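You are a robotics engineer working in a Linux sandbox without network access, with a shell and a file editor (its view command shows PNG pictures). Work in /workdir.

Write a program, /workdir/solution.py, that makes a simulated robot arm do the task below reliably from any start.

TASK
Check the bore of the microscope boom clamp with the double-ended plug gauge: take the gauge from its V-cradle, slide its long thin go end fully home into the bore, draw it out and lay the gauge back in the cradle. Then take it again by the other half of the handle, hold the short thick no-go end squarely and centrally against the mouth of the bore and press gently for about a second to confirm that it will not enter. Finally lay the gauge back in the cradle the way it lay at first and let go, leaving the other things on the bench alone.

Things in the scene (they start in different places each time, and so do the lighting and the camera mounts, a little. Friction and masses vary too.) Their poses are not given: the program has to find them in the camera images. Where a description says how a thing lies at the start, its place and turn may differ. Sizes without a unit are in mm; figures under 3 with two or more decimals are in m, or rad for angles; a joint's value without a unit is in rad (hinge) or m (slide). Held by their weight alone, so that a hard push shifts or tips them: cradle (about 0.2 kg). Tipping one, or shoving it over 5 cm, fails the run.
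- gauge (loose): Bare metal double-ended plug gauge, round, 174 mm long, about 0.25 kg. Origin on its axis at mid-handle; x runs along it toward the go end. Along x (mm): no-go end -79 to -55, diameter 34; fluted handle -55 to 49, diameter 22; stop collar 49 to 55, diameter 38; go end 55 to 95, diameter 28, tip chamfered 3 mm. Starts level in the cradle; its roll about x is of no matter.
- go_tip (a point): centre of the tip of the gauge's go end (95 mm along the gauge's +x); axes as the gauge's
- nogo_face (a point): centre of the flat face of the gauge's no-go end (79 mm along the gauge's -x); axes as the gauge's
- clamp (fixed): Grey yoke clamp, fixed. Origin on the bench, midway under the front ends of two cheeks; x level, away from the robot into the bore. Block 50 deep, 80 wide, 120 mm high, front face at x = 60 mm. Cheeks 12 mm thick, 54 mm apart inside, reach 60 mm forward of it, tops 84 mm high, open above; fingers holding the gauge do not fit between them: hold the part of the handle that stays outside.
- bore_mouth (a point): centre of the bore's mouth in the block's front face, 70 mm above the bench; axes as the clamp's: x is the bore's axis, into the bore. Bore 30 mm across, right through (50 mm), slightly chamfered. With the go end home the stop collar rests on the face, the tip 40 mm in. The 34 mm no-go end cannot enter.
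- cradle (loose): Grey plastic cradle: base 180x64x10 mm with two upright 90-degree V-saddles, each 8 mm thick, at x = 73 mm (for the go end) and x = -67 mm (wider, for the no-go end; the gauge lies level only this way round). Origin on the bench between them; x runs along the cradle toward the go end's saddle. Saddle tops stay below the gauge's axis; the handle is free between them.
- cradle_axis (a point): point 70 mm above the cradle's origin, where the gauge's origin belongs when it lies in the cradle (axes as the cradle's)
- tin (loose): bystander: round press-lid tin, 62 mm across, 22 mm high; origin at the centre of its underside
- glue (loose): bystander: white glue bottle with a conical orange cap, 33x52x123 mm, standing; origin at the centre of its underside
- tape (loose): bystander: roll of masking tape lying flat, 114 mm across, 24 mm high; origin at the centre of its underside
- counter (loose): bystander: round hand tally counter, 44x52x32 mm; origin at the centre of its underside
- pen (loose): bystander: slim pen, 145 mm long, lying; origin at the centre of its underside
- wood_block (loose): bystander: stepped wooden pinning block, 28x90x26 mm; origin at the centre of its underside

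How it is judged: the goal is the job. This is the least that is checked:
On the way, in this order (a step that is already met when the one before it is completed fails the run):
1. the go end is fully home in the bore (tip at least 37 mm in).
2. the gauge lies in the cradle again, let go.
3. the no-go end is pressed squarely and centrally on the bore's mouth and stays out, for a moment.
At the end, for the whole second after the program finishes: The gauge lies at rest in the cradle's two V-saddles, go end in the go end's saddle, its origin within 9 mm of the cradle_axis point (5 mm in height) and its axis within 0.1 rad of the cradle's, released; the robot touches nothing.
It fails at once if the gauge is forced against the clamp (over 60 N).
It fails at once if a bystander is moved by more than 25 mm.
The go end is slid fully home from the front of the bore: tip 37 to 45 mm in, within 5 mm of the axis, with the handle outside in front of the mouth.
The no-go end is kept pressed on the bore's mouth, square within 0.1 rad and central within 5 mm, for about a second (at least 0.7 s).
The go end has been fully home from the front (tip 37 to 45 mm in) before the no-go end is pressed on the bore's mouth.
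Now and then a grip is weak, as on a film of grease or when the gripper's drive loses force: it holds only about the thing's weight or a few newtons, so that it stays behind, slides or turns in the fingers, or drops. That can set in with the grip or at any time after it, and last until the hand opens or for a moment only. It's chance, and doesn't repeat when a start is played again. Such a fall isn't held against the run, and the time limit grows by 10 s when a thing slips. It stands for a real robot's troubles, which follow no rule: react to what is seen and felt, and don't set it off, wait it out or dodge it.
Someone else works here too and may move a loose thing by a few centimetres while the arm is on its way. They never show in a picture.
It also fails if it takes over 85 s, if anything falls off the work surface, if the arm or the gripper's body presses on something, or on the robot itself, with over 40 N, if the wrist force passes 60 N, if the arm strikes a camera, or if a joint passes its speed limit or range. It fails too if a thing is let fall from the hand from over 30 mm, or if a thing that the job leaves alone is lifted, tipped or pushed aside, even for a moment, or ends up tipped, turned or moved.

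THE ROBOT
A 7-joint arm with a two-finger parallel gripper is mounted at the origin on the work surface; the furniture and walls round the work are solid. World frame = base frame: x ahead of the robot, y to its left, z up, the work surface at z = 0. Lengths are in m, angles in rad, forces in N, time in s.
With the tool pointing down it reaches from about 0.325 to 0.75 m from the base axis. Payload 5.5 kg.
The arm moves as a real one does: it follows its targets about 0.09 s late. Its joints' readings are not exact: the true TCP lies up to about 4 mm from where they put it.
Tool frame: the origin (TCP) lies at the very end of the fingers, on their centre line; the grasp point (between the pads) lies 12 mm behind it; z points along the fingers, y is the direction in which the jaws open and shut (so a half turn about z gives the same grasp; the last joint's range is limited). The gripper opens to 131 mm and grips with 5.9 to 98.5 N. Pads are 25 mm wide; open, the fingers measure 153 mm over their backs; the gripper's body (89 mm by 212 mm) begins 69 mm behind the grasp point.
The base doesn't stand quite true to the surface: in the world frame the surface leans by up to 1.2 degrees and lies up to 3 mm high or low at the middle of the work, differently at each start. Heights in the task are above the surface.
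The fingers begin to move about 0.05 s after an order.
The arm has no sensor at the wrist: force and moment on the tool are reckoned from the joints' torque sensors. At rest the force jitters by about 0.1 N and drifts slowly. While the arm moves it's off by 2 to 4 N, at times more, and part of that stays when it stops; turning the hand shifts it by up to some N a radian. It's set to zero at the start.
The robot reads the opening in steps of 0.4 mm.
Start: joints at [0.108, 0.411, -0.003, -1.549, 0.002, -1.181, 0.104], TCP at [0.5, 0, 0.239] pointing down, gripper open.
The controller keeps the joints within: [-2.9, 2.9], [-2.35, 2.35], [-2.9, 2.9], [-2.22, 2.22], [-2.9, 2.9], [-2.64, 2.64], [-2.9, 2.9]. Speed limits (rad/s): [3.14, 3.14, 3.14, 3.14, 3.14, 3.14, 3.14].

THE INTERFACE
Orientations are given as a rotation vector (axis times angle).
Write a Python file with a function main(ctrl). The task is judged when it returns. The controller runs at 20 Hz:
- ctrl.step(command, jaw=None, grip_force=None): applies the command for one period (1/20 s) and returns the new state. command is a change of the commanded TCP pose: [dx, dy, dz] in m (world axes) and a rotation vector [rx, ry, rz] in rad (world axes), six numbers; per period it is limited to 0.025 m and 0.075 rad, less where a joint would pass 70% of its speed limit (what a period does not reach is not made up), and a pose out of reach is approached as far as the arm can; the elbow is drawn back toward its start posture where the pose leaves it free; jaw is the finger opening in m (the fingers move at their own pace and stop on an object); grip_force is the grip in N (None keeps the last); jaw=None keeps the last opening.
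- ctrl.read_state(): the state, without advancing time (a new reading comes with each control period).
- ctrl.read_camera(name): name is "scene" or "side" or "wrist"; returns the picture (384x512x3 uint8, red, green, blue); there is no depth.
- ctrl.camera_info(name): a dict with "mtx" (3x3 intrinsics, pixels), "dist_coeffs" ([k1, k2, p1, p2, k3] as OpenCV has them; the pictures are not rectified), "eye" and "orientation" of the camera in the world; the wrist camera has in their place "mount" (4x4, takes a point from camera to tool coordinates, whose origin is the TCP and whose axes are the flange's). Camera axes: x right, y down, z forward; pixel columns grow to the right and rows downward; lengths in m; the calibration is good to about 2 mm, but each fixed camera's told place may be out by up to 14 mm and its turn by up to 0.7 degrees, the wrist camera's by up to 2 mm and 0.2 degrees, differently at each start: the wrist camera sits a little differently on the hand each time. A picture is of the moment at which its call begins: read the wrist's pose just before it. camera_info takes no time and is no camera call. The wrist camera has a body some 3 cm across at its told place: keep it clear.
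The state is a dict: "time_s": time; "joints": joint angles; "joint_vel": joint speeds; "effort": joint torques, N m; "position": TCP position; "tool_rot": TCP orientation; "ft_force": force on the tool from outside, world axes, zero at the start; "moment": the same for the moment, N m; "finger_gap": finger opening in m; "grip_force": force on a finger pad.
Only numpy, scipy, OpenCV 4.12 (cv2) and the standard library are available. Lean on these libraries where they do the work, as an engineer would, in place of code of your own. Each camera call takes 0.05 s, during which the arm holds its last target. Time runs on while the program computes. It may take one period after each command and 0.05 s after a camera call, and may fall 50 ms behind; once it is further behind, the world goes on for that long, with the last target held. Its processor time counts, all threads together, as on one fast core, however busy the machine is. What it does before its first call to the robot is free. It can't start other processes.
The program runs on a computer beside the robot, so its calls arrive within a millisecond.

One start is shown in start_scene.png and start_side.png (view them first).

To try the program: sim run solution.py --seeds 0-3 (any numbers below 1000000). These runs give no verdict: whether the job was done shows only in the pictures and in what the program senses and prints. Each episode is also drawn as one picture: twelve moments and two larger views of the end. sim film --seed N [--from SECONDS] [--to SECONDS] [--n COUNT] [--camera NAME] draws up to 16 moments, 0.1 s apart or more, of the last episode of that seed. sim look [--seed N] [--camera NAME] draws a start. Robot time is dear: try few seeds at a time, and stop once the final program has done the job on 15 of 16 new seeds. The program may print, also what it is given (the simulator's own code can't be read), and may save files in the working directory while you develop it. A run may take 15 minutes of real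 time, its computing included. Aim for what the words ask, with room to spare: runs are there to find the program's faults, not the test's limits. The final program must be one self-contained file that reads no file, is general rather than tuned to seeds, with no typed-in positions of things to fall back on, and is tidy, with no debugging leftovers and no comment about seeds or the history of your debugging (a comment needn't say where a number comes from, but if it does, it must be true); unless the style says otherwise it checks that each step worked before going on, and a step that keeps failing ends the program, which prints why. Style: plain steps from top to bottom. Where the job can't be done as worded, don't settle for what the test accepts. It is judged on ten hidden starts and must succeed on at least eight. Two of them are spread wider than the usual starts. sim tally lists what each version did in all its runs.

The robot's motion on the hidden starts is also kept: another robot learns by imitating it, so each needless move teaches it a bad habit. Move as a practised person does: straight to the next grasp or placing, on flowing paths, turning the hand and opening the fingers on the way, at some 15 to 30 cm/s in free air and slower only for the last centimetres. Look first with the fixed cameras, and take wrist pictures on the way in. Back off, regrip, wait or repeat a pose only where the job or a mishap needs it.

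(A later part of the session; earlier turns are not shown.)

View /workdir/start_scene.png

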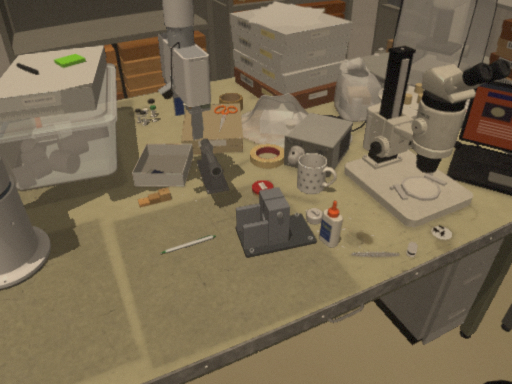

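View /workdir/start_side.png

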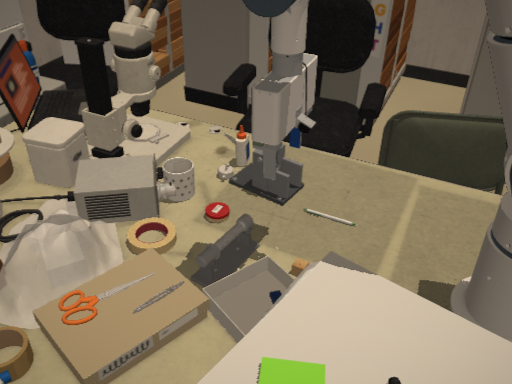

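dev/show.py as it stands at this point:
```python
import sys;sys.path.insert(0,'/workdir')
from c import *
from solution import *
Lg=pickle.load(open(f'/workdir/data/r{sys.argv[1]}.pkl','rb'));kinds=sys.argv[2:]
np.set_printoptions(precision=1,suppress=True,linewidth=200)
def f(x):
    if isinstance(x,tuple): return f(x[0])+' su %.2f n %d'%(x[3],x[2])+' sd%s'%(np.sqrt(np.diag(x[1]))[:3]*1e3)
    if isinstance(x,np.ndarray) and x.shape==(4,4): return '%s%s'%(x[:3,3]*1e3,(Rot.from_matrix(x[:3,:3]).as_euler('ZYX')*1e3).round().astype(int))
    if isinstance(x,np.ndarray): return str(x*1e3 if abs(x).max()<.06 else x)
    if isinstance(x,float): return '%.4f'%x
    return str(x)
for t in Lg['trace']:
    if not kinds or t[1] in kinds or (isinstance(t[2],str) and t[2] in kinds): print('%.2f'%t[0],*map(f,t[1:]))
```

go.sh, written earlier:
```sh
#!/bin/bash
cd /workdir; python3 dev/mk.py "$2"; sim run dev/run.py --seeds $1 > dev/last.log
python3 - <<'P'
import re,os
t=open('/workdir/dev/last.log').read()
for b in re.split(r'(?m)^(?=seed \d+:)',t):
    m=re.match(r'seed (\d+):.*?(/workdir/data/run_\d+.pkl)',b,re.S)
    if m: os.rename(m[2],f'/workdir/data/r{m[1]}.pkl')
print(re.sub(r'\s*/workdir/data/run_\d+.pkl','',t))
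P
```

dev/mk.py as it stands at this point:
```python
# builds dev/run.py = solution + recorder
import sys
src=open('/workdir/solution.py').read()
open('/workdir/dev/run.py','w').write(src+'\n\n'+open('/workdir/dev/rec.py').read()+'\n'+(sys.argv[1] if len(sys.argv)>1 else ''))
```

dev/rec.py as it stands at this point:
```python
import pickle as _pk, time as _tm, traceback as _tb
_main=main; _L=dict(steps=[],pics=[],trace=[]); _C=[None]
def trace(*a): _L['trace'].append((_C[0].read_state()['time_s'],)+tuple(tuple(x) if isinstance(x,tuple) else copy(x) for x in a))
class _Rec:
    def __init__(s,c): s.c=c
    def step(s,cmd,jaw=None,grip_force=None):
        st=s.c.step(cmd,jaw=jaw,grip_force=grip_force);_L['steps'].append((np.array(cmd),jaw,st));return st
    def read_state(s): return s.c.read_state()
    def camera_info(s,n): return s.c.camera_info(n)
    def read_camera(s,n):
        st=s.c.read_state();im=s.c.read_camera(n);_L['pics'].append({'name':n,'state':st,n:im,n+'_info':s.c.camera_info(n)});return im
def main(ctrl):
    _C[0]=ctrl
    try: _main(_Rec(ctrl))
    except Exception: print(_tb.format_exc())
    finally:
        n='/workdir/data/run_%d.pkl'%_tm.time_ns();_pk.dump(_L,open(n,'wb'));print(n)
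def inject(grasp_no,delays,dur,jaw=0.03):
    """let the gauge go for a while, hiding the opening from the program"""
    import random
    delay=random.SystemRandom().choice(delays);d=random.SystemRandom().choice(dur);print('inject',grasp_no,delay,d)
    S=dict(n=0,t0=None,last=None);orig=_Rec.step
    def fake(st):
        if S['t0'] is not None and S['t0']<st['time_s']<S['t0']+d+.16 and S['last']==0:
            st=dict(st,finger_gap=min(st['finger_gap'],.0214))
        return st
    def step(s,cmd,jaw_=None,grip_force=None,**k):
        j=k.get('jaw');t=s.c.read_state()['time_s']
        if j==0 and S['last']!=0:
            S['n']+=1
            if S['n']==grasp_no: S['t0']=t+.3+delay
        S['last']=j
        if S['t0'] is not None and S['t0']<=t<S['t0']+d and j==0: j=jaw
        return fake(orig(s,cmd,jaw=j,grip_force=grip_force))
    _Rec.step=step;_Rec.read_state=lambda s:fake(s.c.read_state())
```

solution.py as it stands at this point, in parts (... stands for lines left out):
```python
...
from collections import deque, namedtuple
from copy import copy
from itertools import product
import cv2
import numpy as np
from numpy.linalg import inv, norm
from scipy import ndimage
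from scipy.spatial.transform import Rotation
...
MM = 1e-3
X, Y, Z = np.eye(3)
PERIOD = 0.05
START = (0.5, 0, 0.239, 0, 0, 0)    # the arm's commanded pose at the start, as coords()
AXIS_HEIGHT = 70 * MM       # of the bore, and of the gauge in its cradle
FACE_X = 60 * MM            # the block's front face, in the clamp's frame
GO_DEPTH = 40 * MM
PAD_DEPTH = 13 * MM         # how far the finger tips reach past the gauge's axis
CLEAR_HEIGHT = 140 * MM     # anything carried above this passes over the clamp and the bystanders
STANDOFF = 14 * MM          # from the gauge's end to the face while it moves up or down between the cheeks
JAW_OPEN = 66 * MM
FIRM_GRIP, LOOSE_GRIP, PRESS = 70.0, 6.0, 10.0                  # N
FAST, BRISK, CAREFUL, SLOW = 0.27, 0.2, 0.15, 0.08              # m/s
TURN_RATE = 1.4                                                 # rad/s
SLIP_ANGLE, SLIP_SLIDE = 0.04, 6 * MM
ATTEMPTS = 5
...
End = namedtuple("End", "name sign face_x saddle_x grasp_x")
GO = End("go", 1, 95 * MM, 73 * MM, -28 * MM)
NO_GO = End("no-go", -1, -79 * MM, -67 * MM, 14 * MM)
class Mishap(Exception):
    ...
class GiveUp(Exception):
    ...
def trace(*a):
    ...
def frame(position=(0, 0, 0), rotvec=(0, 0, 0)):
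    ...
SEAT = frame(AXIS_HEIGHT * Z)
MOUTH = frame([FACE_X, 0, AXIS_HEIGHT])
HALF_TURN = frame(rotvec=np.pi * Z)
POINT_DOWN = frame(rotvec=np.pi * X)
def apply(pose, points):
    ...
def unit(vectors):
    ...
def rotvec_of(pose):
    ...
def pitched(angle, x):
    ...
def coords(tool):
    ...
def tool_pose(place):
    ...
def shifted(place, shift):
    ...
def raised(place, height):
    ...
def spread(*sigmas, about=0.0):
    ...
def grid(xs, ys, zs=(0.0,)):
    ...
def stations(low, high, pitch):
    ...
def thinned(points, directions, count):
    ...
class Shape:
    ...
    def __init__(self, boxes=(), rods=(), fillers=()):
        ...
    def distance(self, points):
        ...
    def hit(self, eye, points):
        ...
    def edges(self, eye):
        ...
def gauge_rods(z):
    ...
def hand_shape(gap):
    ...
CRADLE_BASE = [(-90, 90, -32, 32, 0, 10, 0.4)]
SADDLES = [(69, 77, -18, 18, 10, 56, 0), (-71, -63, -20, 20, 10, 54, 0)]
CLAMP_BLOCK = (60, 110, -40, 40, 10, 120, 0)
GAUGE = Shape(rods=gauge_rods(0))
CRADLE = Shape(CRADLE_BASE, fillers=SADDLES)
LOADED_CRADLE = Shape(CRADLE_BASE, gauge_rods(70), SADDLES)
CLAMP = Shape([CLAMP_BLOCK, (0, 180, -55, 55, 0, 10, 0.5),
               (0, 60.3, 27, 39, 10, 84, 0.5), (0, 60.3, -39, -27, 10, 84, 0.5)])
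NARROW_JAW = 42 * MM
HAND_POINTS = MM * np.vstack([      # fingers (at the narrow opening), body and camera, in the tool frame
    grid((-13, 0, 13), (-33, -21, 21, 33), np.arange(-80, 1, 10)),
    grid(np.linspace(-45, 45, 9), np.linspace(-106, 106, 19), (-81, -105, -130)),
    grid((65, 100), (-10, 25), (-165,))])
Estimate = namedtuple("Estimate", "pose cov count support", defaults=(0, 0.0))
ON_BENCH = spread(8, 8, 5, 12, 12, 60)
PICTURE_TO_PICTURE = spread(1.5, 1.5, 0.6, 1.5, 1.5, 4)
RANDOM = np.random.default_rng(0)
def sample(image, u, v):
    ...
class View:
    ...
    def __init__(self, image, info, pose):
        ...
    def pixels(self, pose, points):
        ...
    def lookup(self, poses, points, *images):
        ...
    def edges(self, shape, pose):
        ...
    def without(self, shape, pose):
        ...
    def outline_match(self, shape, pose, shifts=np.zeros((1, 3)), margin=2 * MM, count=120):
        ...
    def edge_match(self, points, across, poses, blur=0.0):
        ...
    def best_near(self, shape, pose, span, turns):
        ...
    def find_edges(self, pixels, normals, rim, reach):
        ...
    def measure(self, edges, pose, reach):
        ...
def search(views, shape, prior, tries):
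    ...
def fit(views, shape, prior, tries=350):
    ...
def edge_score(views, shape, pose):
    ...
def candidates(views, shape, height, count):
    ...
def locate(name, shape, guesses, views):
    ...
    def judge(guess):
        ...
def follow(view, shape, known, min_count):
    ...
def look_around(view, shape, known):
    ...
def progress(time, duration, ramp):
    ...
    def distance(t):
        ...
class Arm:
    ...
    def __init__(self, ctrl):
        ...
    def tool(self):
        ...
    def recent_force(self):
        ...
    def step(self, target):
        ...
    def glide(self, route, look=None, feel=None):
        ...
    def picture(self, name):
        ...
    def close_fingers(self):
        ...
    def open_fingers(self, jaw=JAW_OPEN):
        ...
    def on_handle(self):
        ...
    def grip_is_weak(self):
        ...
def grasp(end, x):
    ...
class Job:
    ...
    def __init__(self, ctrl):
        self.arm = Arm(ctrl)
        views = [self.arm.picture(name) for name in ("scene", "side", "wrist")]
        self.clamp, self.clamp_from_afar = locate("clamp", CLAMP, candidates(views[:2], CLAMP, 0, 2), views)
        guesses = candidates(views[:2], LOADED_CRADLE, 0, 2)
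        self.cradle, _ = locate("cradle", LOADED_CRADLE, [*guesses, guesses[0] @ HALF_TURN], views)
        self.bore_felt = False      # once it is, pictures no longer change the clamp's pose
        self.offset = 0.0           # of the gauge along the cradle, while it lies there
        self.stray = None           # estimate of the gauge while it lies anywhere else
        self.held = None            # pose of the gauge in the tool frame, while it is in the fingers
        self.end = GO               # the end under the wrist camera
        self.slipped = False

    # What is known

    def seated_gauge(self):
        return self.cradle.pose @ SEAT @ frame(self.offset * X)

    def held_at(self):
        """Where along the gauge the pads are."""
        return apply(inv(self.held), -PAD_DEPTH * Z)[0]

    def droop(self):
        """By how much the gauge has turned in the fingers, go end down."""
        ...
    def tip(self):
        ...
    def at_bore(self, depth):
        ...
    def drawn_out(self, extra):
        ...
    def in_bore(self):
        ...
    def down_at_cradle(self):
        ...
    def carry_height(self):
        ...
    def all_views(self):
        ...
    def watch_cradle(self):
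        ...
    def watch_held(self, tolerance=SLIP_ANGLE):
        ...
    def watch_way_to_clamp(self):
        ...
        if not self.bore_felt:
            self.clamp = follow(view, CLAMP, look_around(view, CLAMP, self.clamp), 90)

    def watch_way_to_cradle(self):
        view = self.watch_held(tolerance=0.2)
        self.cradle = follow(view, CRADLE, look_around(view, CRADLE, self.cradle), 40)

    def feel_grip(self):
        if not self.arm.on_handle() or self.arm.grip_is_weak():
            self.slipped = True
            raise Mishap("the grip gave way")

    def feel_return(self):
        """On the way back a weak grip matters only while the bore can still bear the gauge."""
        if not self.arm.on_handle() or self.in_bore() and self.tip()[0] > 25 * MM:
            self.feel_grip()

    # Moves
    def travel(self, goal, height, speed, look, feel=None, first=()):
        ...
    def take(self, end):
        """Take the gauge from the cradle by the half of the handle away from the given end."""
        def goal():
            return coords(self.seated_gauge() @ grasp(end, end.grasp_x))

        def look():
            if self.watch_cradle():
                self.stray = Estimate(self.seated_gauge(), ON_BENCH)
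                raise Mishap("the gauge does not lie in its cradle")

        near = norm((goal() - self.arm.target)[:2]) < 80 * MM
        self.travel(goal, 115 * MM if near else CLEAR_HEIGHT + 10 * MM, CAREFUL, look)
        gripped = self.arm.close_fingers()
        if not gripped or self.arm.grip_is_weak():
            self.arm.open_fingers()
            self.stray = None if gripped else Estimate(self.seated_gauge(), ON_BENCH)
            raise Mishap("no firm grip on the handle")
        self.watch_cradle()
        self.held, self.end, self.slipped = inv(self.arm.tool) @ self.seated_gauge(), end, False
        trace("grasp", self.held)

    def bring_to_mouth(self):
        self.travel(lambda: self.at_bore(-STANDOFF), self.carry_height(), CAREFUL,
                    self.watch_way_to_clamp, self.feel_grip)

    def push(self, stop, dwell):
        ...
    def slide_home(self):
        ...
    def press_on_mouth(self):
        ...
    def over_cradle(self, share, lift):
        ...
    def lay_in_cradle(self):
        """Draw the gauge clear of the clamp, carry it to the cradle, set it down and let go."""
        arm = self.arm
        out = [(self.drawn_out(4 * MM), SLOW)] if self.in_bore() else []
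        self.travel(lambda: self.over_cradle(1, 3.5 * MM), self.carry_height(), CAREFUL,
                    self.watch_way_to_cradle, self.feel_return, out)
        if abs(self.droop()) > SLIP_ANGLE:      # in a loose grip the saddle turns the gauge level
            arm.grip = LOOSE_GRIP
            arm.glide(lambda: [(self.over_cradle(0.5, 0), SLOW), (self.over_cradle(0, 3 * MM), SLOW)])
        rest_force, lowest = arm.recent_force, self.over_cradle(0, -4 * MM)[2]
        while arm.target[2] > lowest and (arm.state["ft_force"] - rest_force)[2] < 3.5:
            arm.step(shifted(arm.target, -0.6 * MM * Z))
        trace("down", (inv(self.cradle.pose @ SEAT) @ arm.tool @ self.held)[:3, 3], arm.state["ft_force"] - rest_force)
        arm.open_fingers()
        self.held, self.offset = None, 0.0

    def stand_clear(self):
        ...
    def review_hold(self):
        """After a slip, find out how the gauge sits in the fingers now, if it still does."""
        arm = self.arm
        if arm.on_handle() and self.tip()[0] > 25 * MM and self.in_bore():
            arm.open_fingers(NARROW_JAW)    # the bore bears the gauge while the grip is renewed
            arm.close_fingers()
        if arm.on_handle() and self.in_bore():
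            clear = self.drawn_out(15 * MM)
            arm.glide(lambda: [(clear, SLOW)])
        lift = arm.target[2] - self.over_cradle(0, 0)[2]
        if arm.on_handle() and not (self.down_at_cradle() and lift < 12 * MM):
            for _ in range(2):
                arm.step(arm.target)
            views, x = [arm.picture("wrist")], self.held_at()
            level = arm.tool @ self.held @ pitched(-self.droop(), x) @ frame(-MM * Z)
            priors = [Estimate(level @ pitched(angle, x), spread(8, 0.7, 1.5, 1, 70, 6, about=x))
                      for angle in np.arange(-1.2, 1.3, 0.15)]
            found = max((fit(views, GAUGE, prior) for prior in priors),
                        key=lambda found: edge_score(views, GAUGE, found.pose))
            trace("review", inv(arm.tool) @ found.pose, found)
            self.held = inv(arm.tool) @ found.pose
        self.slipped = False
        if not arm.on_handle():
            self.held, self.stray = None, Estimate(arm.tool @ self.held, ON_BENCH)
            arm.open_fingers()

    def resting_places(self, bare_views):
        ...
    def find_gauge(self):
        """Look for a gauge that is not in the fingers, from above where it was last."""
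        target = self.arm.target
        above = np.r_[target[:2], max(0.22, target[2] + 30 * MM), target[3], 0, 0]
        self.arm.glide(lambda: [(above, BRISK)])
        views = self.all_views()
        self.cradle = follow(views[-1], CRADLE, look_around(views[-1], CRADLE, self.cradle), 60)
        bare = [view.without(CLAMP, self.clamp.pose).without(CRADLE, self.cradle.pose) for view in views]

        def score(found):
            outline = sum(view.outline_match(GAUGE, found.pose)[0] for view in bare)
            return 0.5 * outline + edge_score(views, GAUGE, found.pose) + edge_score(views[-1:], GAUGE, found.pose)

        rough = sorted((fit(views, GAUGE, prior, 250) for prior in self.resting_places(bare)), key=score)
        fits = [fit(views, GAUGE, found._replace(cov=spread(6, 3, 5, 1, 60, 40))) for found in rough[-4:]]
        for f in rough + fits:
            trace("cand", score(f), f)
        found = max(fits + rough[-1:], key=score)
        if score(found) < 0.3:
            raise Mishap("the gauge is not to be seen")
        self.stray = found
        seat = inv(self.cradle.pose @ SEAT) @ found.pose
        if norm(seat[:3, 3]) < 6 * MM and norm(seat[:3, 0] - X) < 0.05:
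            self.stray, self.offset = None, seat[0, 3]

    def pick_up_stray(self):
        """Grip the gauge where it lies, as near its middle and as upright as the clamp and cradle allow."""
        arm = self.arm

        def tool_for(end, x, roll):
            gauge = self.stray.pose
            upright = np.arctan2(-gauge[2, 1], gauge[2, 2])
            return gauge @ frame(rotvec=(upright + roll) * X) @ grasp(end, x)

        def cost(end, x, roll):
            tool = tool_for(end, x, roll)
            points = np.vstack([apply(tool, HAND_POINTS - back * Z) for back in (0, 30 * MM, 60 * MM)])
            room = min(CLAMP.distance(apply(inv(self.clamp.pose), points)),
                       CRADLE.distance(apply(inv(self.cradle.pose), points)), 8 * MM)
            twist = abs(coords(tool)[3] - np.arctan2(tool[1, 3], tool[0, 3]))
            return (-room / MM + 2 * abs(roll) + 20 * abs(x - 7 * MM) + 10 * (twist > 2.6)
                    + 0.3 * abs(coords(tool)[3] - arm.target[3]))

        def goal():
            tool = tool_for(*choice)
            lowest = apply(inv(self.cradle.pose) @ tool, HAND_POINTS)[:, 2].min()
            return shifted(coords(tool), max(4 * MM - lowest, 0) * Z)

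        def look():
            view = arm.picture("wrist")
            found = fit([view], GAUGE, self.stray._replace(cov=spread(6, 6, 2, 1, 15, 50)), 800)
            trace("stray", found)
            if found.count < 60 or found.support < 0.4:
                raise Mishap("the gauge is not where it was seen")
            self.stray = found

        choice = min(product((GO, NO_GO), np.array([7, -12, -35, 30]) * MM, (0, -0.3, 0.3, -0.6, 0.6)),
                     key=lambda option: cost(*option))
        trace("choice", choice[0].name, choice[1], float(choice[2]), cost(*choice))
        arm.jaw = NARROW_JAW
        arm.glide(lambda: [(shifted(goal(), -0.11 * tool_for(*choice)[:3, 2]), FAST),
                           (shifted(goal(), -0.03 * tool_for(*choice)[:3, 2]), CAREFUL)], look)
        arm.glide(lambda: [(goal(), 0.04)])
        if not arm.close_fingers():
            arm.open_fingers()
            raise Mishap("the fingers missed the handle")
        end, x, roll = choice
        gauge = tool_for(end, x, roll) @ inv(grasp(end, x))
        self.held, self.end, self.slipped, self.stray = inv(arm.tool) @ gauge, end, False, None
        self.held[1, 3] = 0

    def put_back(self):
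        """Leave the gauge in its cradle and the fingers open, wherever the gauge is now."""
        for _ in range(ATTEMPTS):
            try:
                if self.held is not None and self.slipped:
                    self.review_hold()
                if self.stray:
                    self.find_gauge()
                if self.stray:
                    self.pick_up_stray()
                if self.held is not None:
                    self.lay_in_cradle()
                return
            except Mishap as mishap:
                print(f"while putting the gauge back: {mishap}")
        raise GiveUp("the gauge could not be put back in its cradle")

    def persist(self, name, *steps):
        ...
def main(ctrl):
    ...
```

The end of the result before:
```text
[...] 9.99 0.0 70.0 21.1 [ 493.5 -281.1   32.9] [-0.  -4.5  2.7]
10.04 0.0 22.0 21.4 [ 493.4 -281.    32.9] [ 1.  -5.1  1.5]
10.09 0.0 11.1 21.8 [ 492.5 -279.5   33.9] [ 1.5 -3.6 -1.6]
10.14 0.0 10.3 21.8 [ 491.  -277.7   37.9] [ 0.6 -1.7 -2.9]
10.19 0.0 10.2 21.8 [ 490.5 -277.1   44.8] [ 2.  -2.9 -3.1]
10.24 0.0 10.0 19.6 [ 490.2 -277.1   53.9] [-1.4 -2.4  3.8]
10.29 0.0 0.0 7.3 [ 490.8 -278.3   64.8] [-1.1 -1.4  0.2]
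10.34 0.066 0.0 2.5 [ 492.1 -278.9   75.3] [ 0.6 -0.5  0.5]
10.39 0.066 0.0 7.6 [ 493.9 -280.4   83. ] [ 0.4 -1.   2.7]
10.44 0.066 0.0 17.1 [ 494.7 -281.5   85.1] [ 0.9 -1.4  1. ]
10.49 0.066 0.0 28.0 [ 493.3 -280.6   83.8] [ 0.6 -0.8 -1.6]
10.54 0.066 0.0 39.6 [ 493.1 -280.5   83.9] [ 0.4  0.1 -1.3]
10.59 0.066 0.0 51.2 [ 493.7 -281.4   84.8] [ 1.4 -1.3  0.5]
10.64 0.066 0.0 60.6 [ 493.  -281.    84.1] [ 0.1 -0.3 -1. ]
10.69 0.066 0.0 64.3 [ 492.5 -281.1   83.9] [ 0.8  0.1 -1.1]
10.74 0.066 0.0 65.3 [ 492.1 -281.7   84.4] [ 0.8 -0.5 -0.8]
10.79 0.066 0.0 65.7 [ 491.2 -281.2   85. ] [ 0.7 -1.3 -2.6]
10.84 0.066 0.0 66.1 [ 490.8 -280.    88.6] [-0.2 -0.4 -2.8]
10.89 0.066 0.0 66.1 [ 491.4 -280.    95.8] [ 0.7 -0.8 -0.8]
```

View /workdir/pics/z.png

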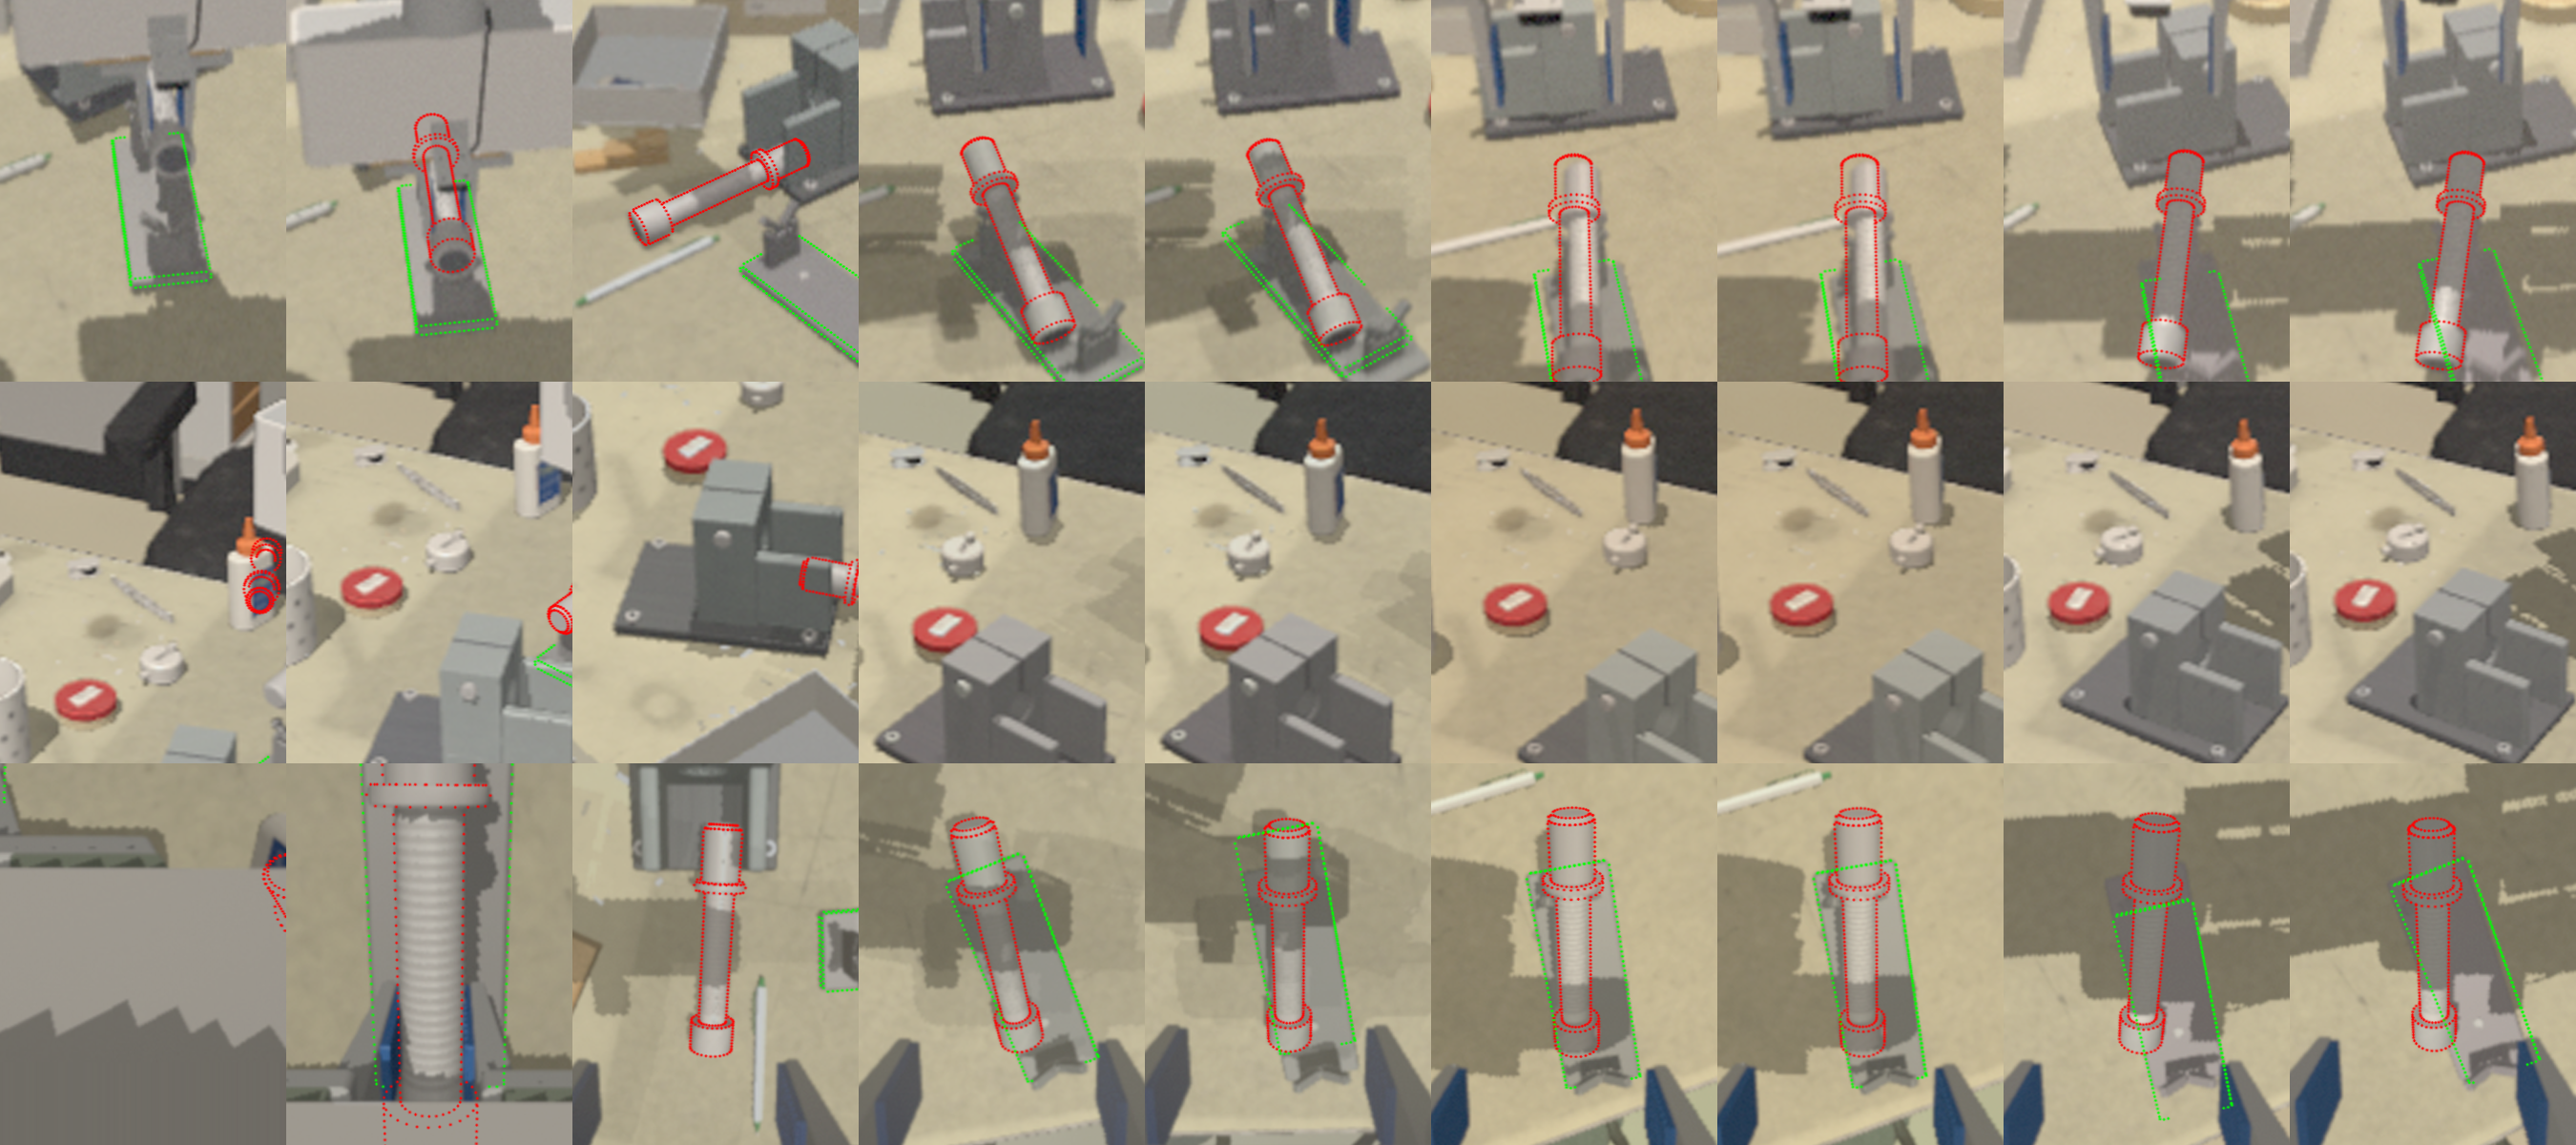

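```bash
cd /workdir; python3 - <<'E'
s=open('solution.py').read()
def rep(a,b):
    global s
    assert a in s,a
    s=s.replace(a,b)
def cut(a,b,new):
    global s
    i=s.index(a);j=s.index(b,i);s=s[:i]+new+s[j:]
rep('''        self.cradle = follow(views[-1], CRADLE, look_around(views[-1], CRADLE, self.cradle), 60)
''','')
rep('''        self.stray = found
        seat = inv''','''        self.stray = found
        view = views[-1].without(GAUGE, found.pose)     # the fall may have nudged the cradle
        self.cradle = follow(view, CRADLE, look_around(view, CRADLE, self.cradle), 50)
        seat = inv''')
cut('    def feel_grip','    # Moves','''    def feel_grip(self):
        if not self.arm.on_handle() or self.arm.grip_is_weak() and not self.weakness_known:
            self.slipped = True
            raise Mishap("the grip gave way")

''')
rep("self.feel_return","self.feel_grip")
rep('''        self.slipped = False

    # What is known''','''        self.slipped = False        # the gauge may no longer sit in the fingers as self.held has it
        self.weakness_known = False     # the gauge is being taken back to the cradle in a weak grip

    # What is known''')
rep('''        self.slipped = False
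        if not arm.on_handle():''','''        self.slipped, self.weakness_known = False, arm.grip_is_weak()
        if not arm.on_handle():''')
rep('''        self.held, self.end, self.slipped = inv(self.arm.tool) @ self.seated_gauge(), end, False
''','''        self.note_grasp(self.seated_gauge(), end)
''')
rep('''        self.held, self.end, self.slipped, self.stray = inv(arm.tool) @ gauge, end, False, None
''','''        self.note_grasp(gauge, end)
''')
rep('''    def held_at(self):''','''    def note_grasp(self, gauge, end):
        self.held, self.end, self.stray = inv(self.arm.tool) @ gauge, end, None
        self.slipped = self.weakness_known = False

    def held_at(self):''')
rep('''        """Leave the gauge in its cradle and the fingers open, wherever the gauge is now."""
        for _ in range(ATTEMPTS):''','''        """Leave the gauge in its cradle and the fingers open, wherever the gauge is now."""
        for _ in range(2 * ATTEMPTS):''')
open('solution.py','w').write(s)
s=open('dev/rec.py').read()
s=s.replace("st=dict(st,finger_gap=min(st['finger_gap'],.0214))","st=dict(st,finger_gap=min(st['finger_gap'],.0214),grip_force=min(st['grip_force'],70) if st['grip_force']>60 else 20)")
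open('dev/rec.py','w').write(s)
E
dev/go.sh 19-20 "inject(1,[1.3,1.5],[0.25])"; dev/go.sh 21-21 "inject(1,[2.8],[0.25])";  dev/go.sh 22-22 "inject(1,[4.0],[0.25])"; dev/go.sh 23-23 "inject(2,[6.8],[0.25])"; dev/go.sh 24-24 "inject(2,[3.6],[0.25])";cd dev; for s in 19 20 21 22 23 24; do echo == $s; python3 show.py $s review down choice stray moved; done
```

```text
seed 19: ran (37.4 s, 1.85 s of it while the program computed)
  peaks (forces smoothed over 0.04 s; joint_speed as a share of its limit): {'wrist_N': 12.17, 'joint_speed': 0.52}
  printed:
    inject 1 1.3 0.25
    during the go check: the grip gave way
    while putting the gauge back: the grip gave way
    go end home, 40.3 mm in
    no-go end stays out, 0.2 mm off centre
    done: the gauge lies in its cradle
seed 20: ran (38.94 s, 2.09 s of it while the program computed)
  peaks (forces smoothed over 0.04 s; joint_speed as a share of its limit): {'wrist_N': 13.24, 'joint_speed': 0.48}
  printed:
    inject 1 1.3 0.25
    during the go check: the grip gave way
    while putting the gauge back: the grip gave way
    go end home, 40.3 mm in
    no-go end stays out, 1.1 mm off centre
    done: the gauge lies in its cradle
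seed 19 drawn, picture: /workdir/pics/film_48_19.png
seed 20 drawn, picture: /workdir/pics/film_48_20.png
2 run

seed 21: ran (40.28 s, 2.02 s of it while the program computed)
  peaks (forces smoothed over 0.04 s; joint_speed as a share of its limit): {'wrist_N': 13.99, 'joint_speed': 0.55}
  printed:
    inject 1 2.8 0.25
    during the go check: the grip gave way
    go end home, 40.3 mm in
    no-go end stays out, 0.3 mm off centre
    done: the gauge lies in its cradle
seed 21 drawn, picture: /workdir/pics/film_49_21.png
1 run

seed 22: ran (36.34 s, 0.99 s of it while the program computed)
  peaks (forces smoothed over 0.04 s; joint_speed as a share of its limit): {'wrist_N': 20.92, 'joint_speed': 0.57}
  printed:
    inject 1 4.0 0.25
    during the go check: the grip gave way
    while putting the gauge back: the hand met something on its way
    go end home, 40.1 mm in
    no-go end stays out, 0.2 mm off centre
    done: the gauge lies in its cradle
seed 22 drawn, picture: /workdir/pics/film_50_22.png
1 run

seed 23: ran (27.95 s, 2.05 s of it while the program computed)
  peaks (forces smoothed over 0.04 s; joint_speed as a share of its limit): {'wrist_N': 11.58, 'joint_speed': 0.53}
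  printed:
    inject 2 6.8 0.25
    go end home, 39.9 mm in
    no-go end stays out, 1.4 mm off centre
    while putting the gauge back: the grip gave way
    while putting the gauge back: the grip gave way
    done: the gauge lies in its cradle
seed 23 drawn, picture: /workdir/pics/film_51_23.png
1 run

seed 24: ran (75.07 s, 14.12 s of it while the program computed)
  peaks (forces smoothed over 0.04 s; joint_speed as a share of its limit): {'wrist_N': 12.91, 'joint_speed': 0.71}
  printed:
    inject 2 3.6 0.25
    go end home, 40.0 mm in
    during the no-go check: the gauge does not lie in its cradle
    while putting the gauge back: the gauge is not where it was seen
    while putting the gauge back: the fingers missed the handle
    while putting the gauge back: the fingers missed the handle
    while putting the gauge back: the fingers missed the handle
    while putting the gauge back: the fingers missed the handle
    while putting the gauge back: the fingers missed the handle
    while putting the gauge back: the fingers missed the handle
    while putting the gauge back: the fingers missed the handle
    while putting the gauge back: the fingers missed the handle
    while putting the gauge back: the fingers missed the handle
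    stopped: the gauge could not be put back in its cradle
seed 24 drawn, picture: /workdir/pics/film_52_24.png
1 run

== 19
5.31 review [  9.1  -1.1 -32.7][  10 1147 3139] [513.3 -98.8 178.1][  969 -1154    18] su 0.45 n 31 sd[2.1 0.5 0.8]
7.44 moved [ 558.1 -191.4   -4.2][1660  -13  -14] su 0.99 n 137 sd[0.5 0.2 1.4]
7.44 choice go -0.0120 0.0000 -7.3886
8.29 stray [489.3 -80.3  13.8][193 -20   1] su 0.87 n 199 sd[0.2 0.1 0.9]
8.89 stray [489.5 -80.2  14.8][204 -16   1] su 0.85 n 144 sd[0.2 0.1 1.2]
13.69 down [0.  0.5 0.2] [-0.5  0.1  8.1]
22.99 down [ 0.3  1.5 -0.2] [ 0.1  2.9 11.1]
34.99 down [-0.   0.5 -0.5] [-1.7  2.  10.5]
== 20
5.18 review [13.  -0.2  6. ][   5 -938 3139] [ 459.5 -154.1  139.5][702 924   2] su 0.42 n 110 sd[2.1 0.3 1.3]
7.47 choice go 0.0070 0.0000 -7.9869
8.18 stray [ 437.4 -162.3   19.1][723   5   0] su 0.76 n 208 sd[0.2 0.1 1.2]
8.78 stray [ 438.2 -161.8   18.9][725  12   0] su 0.79 n 138 sd[0.2 0.2 1.2]
12.82 down [-0.8 -1.2  3.6] [-0.4 -0.7  4.5]
24.02 down [-0.3  0.6 -0.6] [ 0.8  1.8 11.7]
36.52 down [-0.1 -0.1 -0.4] [ 1.4 -0.8  3.8]
== 21
5.11 moved [ 405.  -385.9    6.6][121   8  -4] su 0.78 n 118 sd[0.5 0.3 0.7]
9.62 choice go 0.0070 0.0000 -7.9944
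10.32 stray [ 350.  -393.7   32.7][102 -92  -5] su 0.74 n 207 sd[0.3 0.2 1. ]
10.92 stray [ 350.9 -393.4   32.9][101 -88  -5] su 0.78 n 139 sd[0.3 0.2 1.3]
15.57 down [0.2 0.5 0.5] [0.2 1.2 7.8]
25.57 down [ 0.2  0.1 -0.5] [-2.5  1.2 11.7]
37.87 down [ 0.2 -0.3 -0.8] [ 1.6 -0.2  5.3]
== 22
9.57 review [ 22.    0.5 -13.4][   2    0 3139] [460.2 -36.3  66.7][185   9  -8] su 0.90 n 124 sd[0.2 0.2 1. ]
12.68 down [-3.5 -0.8  6.7] [-1.3  0.4  5.1]
22.02 down [ 0.4  0.7 -0.3] [ 1.6  1.6 14.2]
33.92 down [-0.  -0.1 -0.5] [ 0.7  3.8 12.1]
== 23
12.48 down [ 0.5  0.8 -0.6] [-0.9  2.3  7.5]
23.71 review [ 18.    0.2 -15.7][3139 -100 3141] [ 576.3 -183.1  105.7][1888   92   -2] su 0.53 n 73 sd[0.2 0.3 1.3]
== 24
10.47 moved [ 492.5 -272.4   -5.6][1477   -7  -15] su 0.85 n 89 sd[3.6 0.2 1.6]
11.28 moved [ 490.5 -298.7   -5.1][1479   -7  -15] su 1.00 n 54 sd[0.3 0.2 1. ]
12.28 down [ 0.3  0.1 -3.6] [1.4 0.2 1. ]
15.45 moved [ 488.1 -324.9   -5.4][1503   -7  -15] su 0.89 n 174 sd[0.4 0.1 1.3]
15.45 choice go 0.0070 0.0000 -7.8772
16.90 stray [ 704.8 -480.5    9.6][1723 -153   13] su 0.23 n 118 sd[0.8 0.9 1.9]
19.35 choice go 0.0070 0.0000 -7.8991
20.75 stray [ 498.4 -300.5   56.2][1596 -232 -126] su 0.51 n 153 sd[0.5 0.4 1.7]
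21.40 stray [ 491.8 -300.8   55.1][1512 -244 -106] su 0.48 n 94 sd[0.7 1.5 1.7]
26.33 choice go 0.0070 0.0000 -7.9849
27.03 stray [ 500.1 -297.9   45.6][1621 -348  -55] su 0.56 n 151 sd[0.6 0.5 1.6]
27.63 stray [ 493.6 -298.1   44.6][1527 -348  -23] su 0.82 n 83 sd[0.6 1.5 1.6]
32.65 choice go 0.0070 0.0000 -7.9780
33.35 stray [ 492.3 -296.7   42.1][1523 -383   95] su 0.71 n 144 sd[0.6 0.7 1.5]
33.95 stray [ 490.3 -296.5   42.9][1481 -378  110] su 0.68 n 103 sd[0.5 1.  1.4]
38.81 choice go 0.0070 0.0000 -7.9748
39.51 stray [ 492.2 -297.4   43.6][1517 -359 -123] su 0.74 n 148 sd[0.6 0.5 1.5]
40.11 stray [ 490.2 -297.1   43.9][1481 -363 -110] su 0.78 n 104 sd[0.5 0.9 1.4]
45.04 choice go 0.0070 0.0000 -7.9760
45.74 stray [ 500. -298.   46.][1619 -339   47] su 0.59 n 153 sd[0.6 0.6 1.6]
46.34 stray [ 491.9 -298.3   45.6][1507 -335   84] su 0.78 n 90 sd[0.6 1.3 1.5]
51.32 choice go 0.0070 0.0000 -7.9818
52.02 stray [ 500.5 -297.3   44.3][1626 -364   44] su 0.55 n 150 sd[0.7 0.7 1.6]
52.62 stray [ 492.9 -297.7   43.7][1517 -354   82] su 0.80 n 89 sd[0.6 1.4 1.6]
57.62 choice go 0.0070 0.0000 -7.9863
58.33 stray [ 500.4 -297.4   44.4][1628 -361 -169] su 0.56 n 151 sd[0.6 0.5 1.6]
58.92 stray [ 493.8 -297.4   42.5][1529 -371 -133] su 0.69 n 87 sd[0.6 1.3 1.6]
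63.94 choice go 0.0070 0.0000 -7.9940
64.64 stray [ 500.3 -297.2   44.3][1626 -369   47] su 0.52 n 153 sd[0.6 0.6 1.6]
65.24 stray [ 492.6 -297.6   43.8][1514 -357   86] su 0.74 n 88 sd[0.6 1.4 1.5]
70.32 choice go 0.0070 0.0000 -7.9714
71.02 stray [ 501.4 -297.1   42.6][1642 -375 -179] su 0.54 n 147 sd[0.7 0.5 1.6]
71.62 stray [ 495.2 -296.9   41.1][1547 -386 -144] su 0.63 n 87 sd[0.7 1.5 1.6]
```

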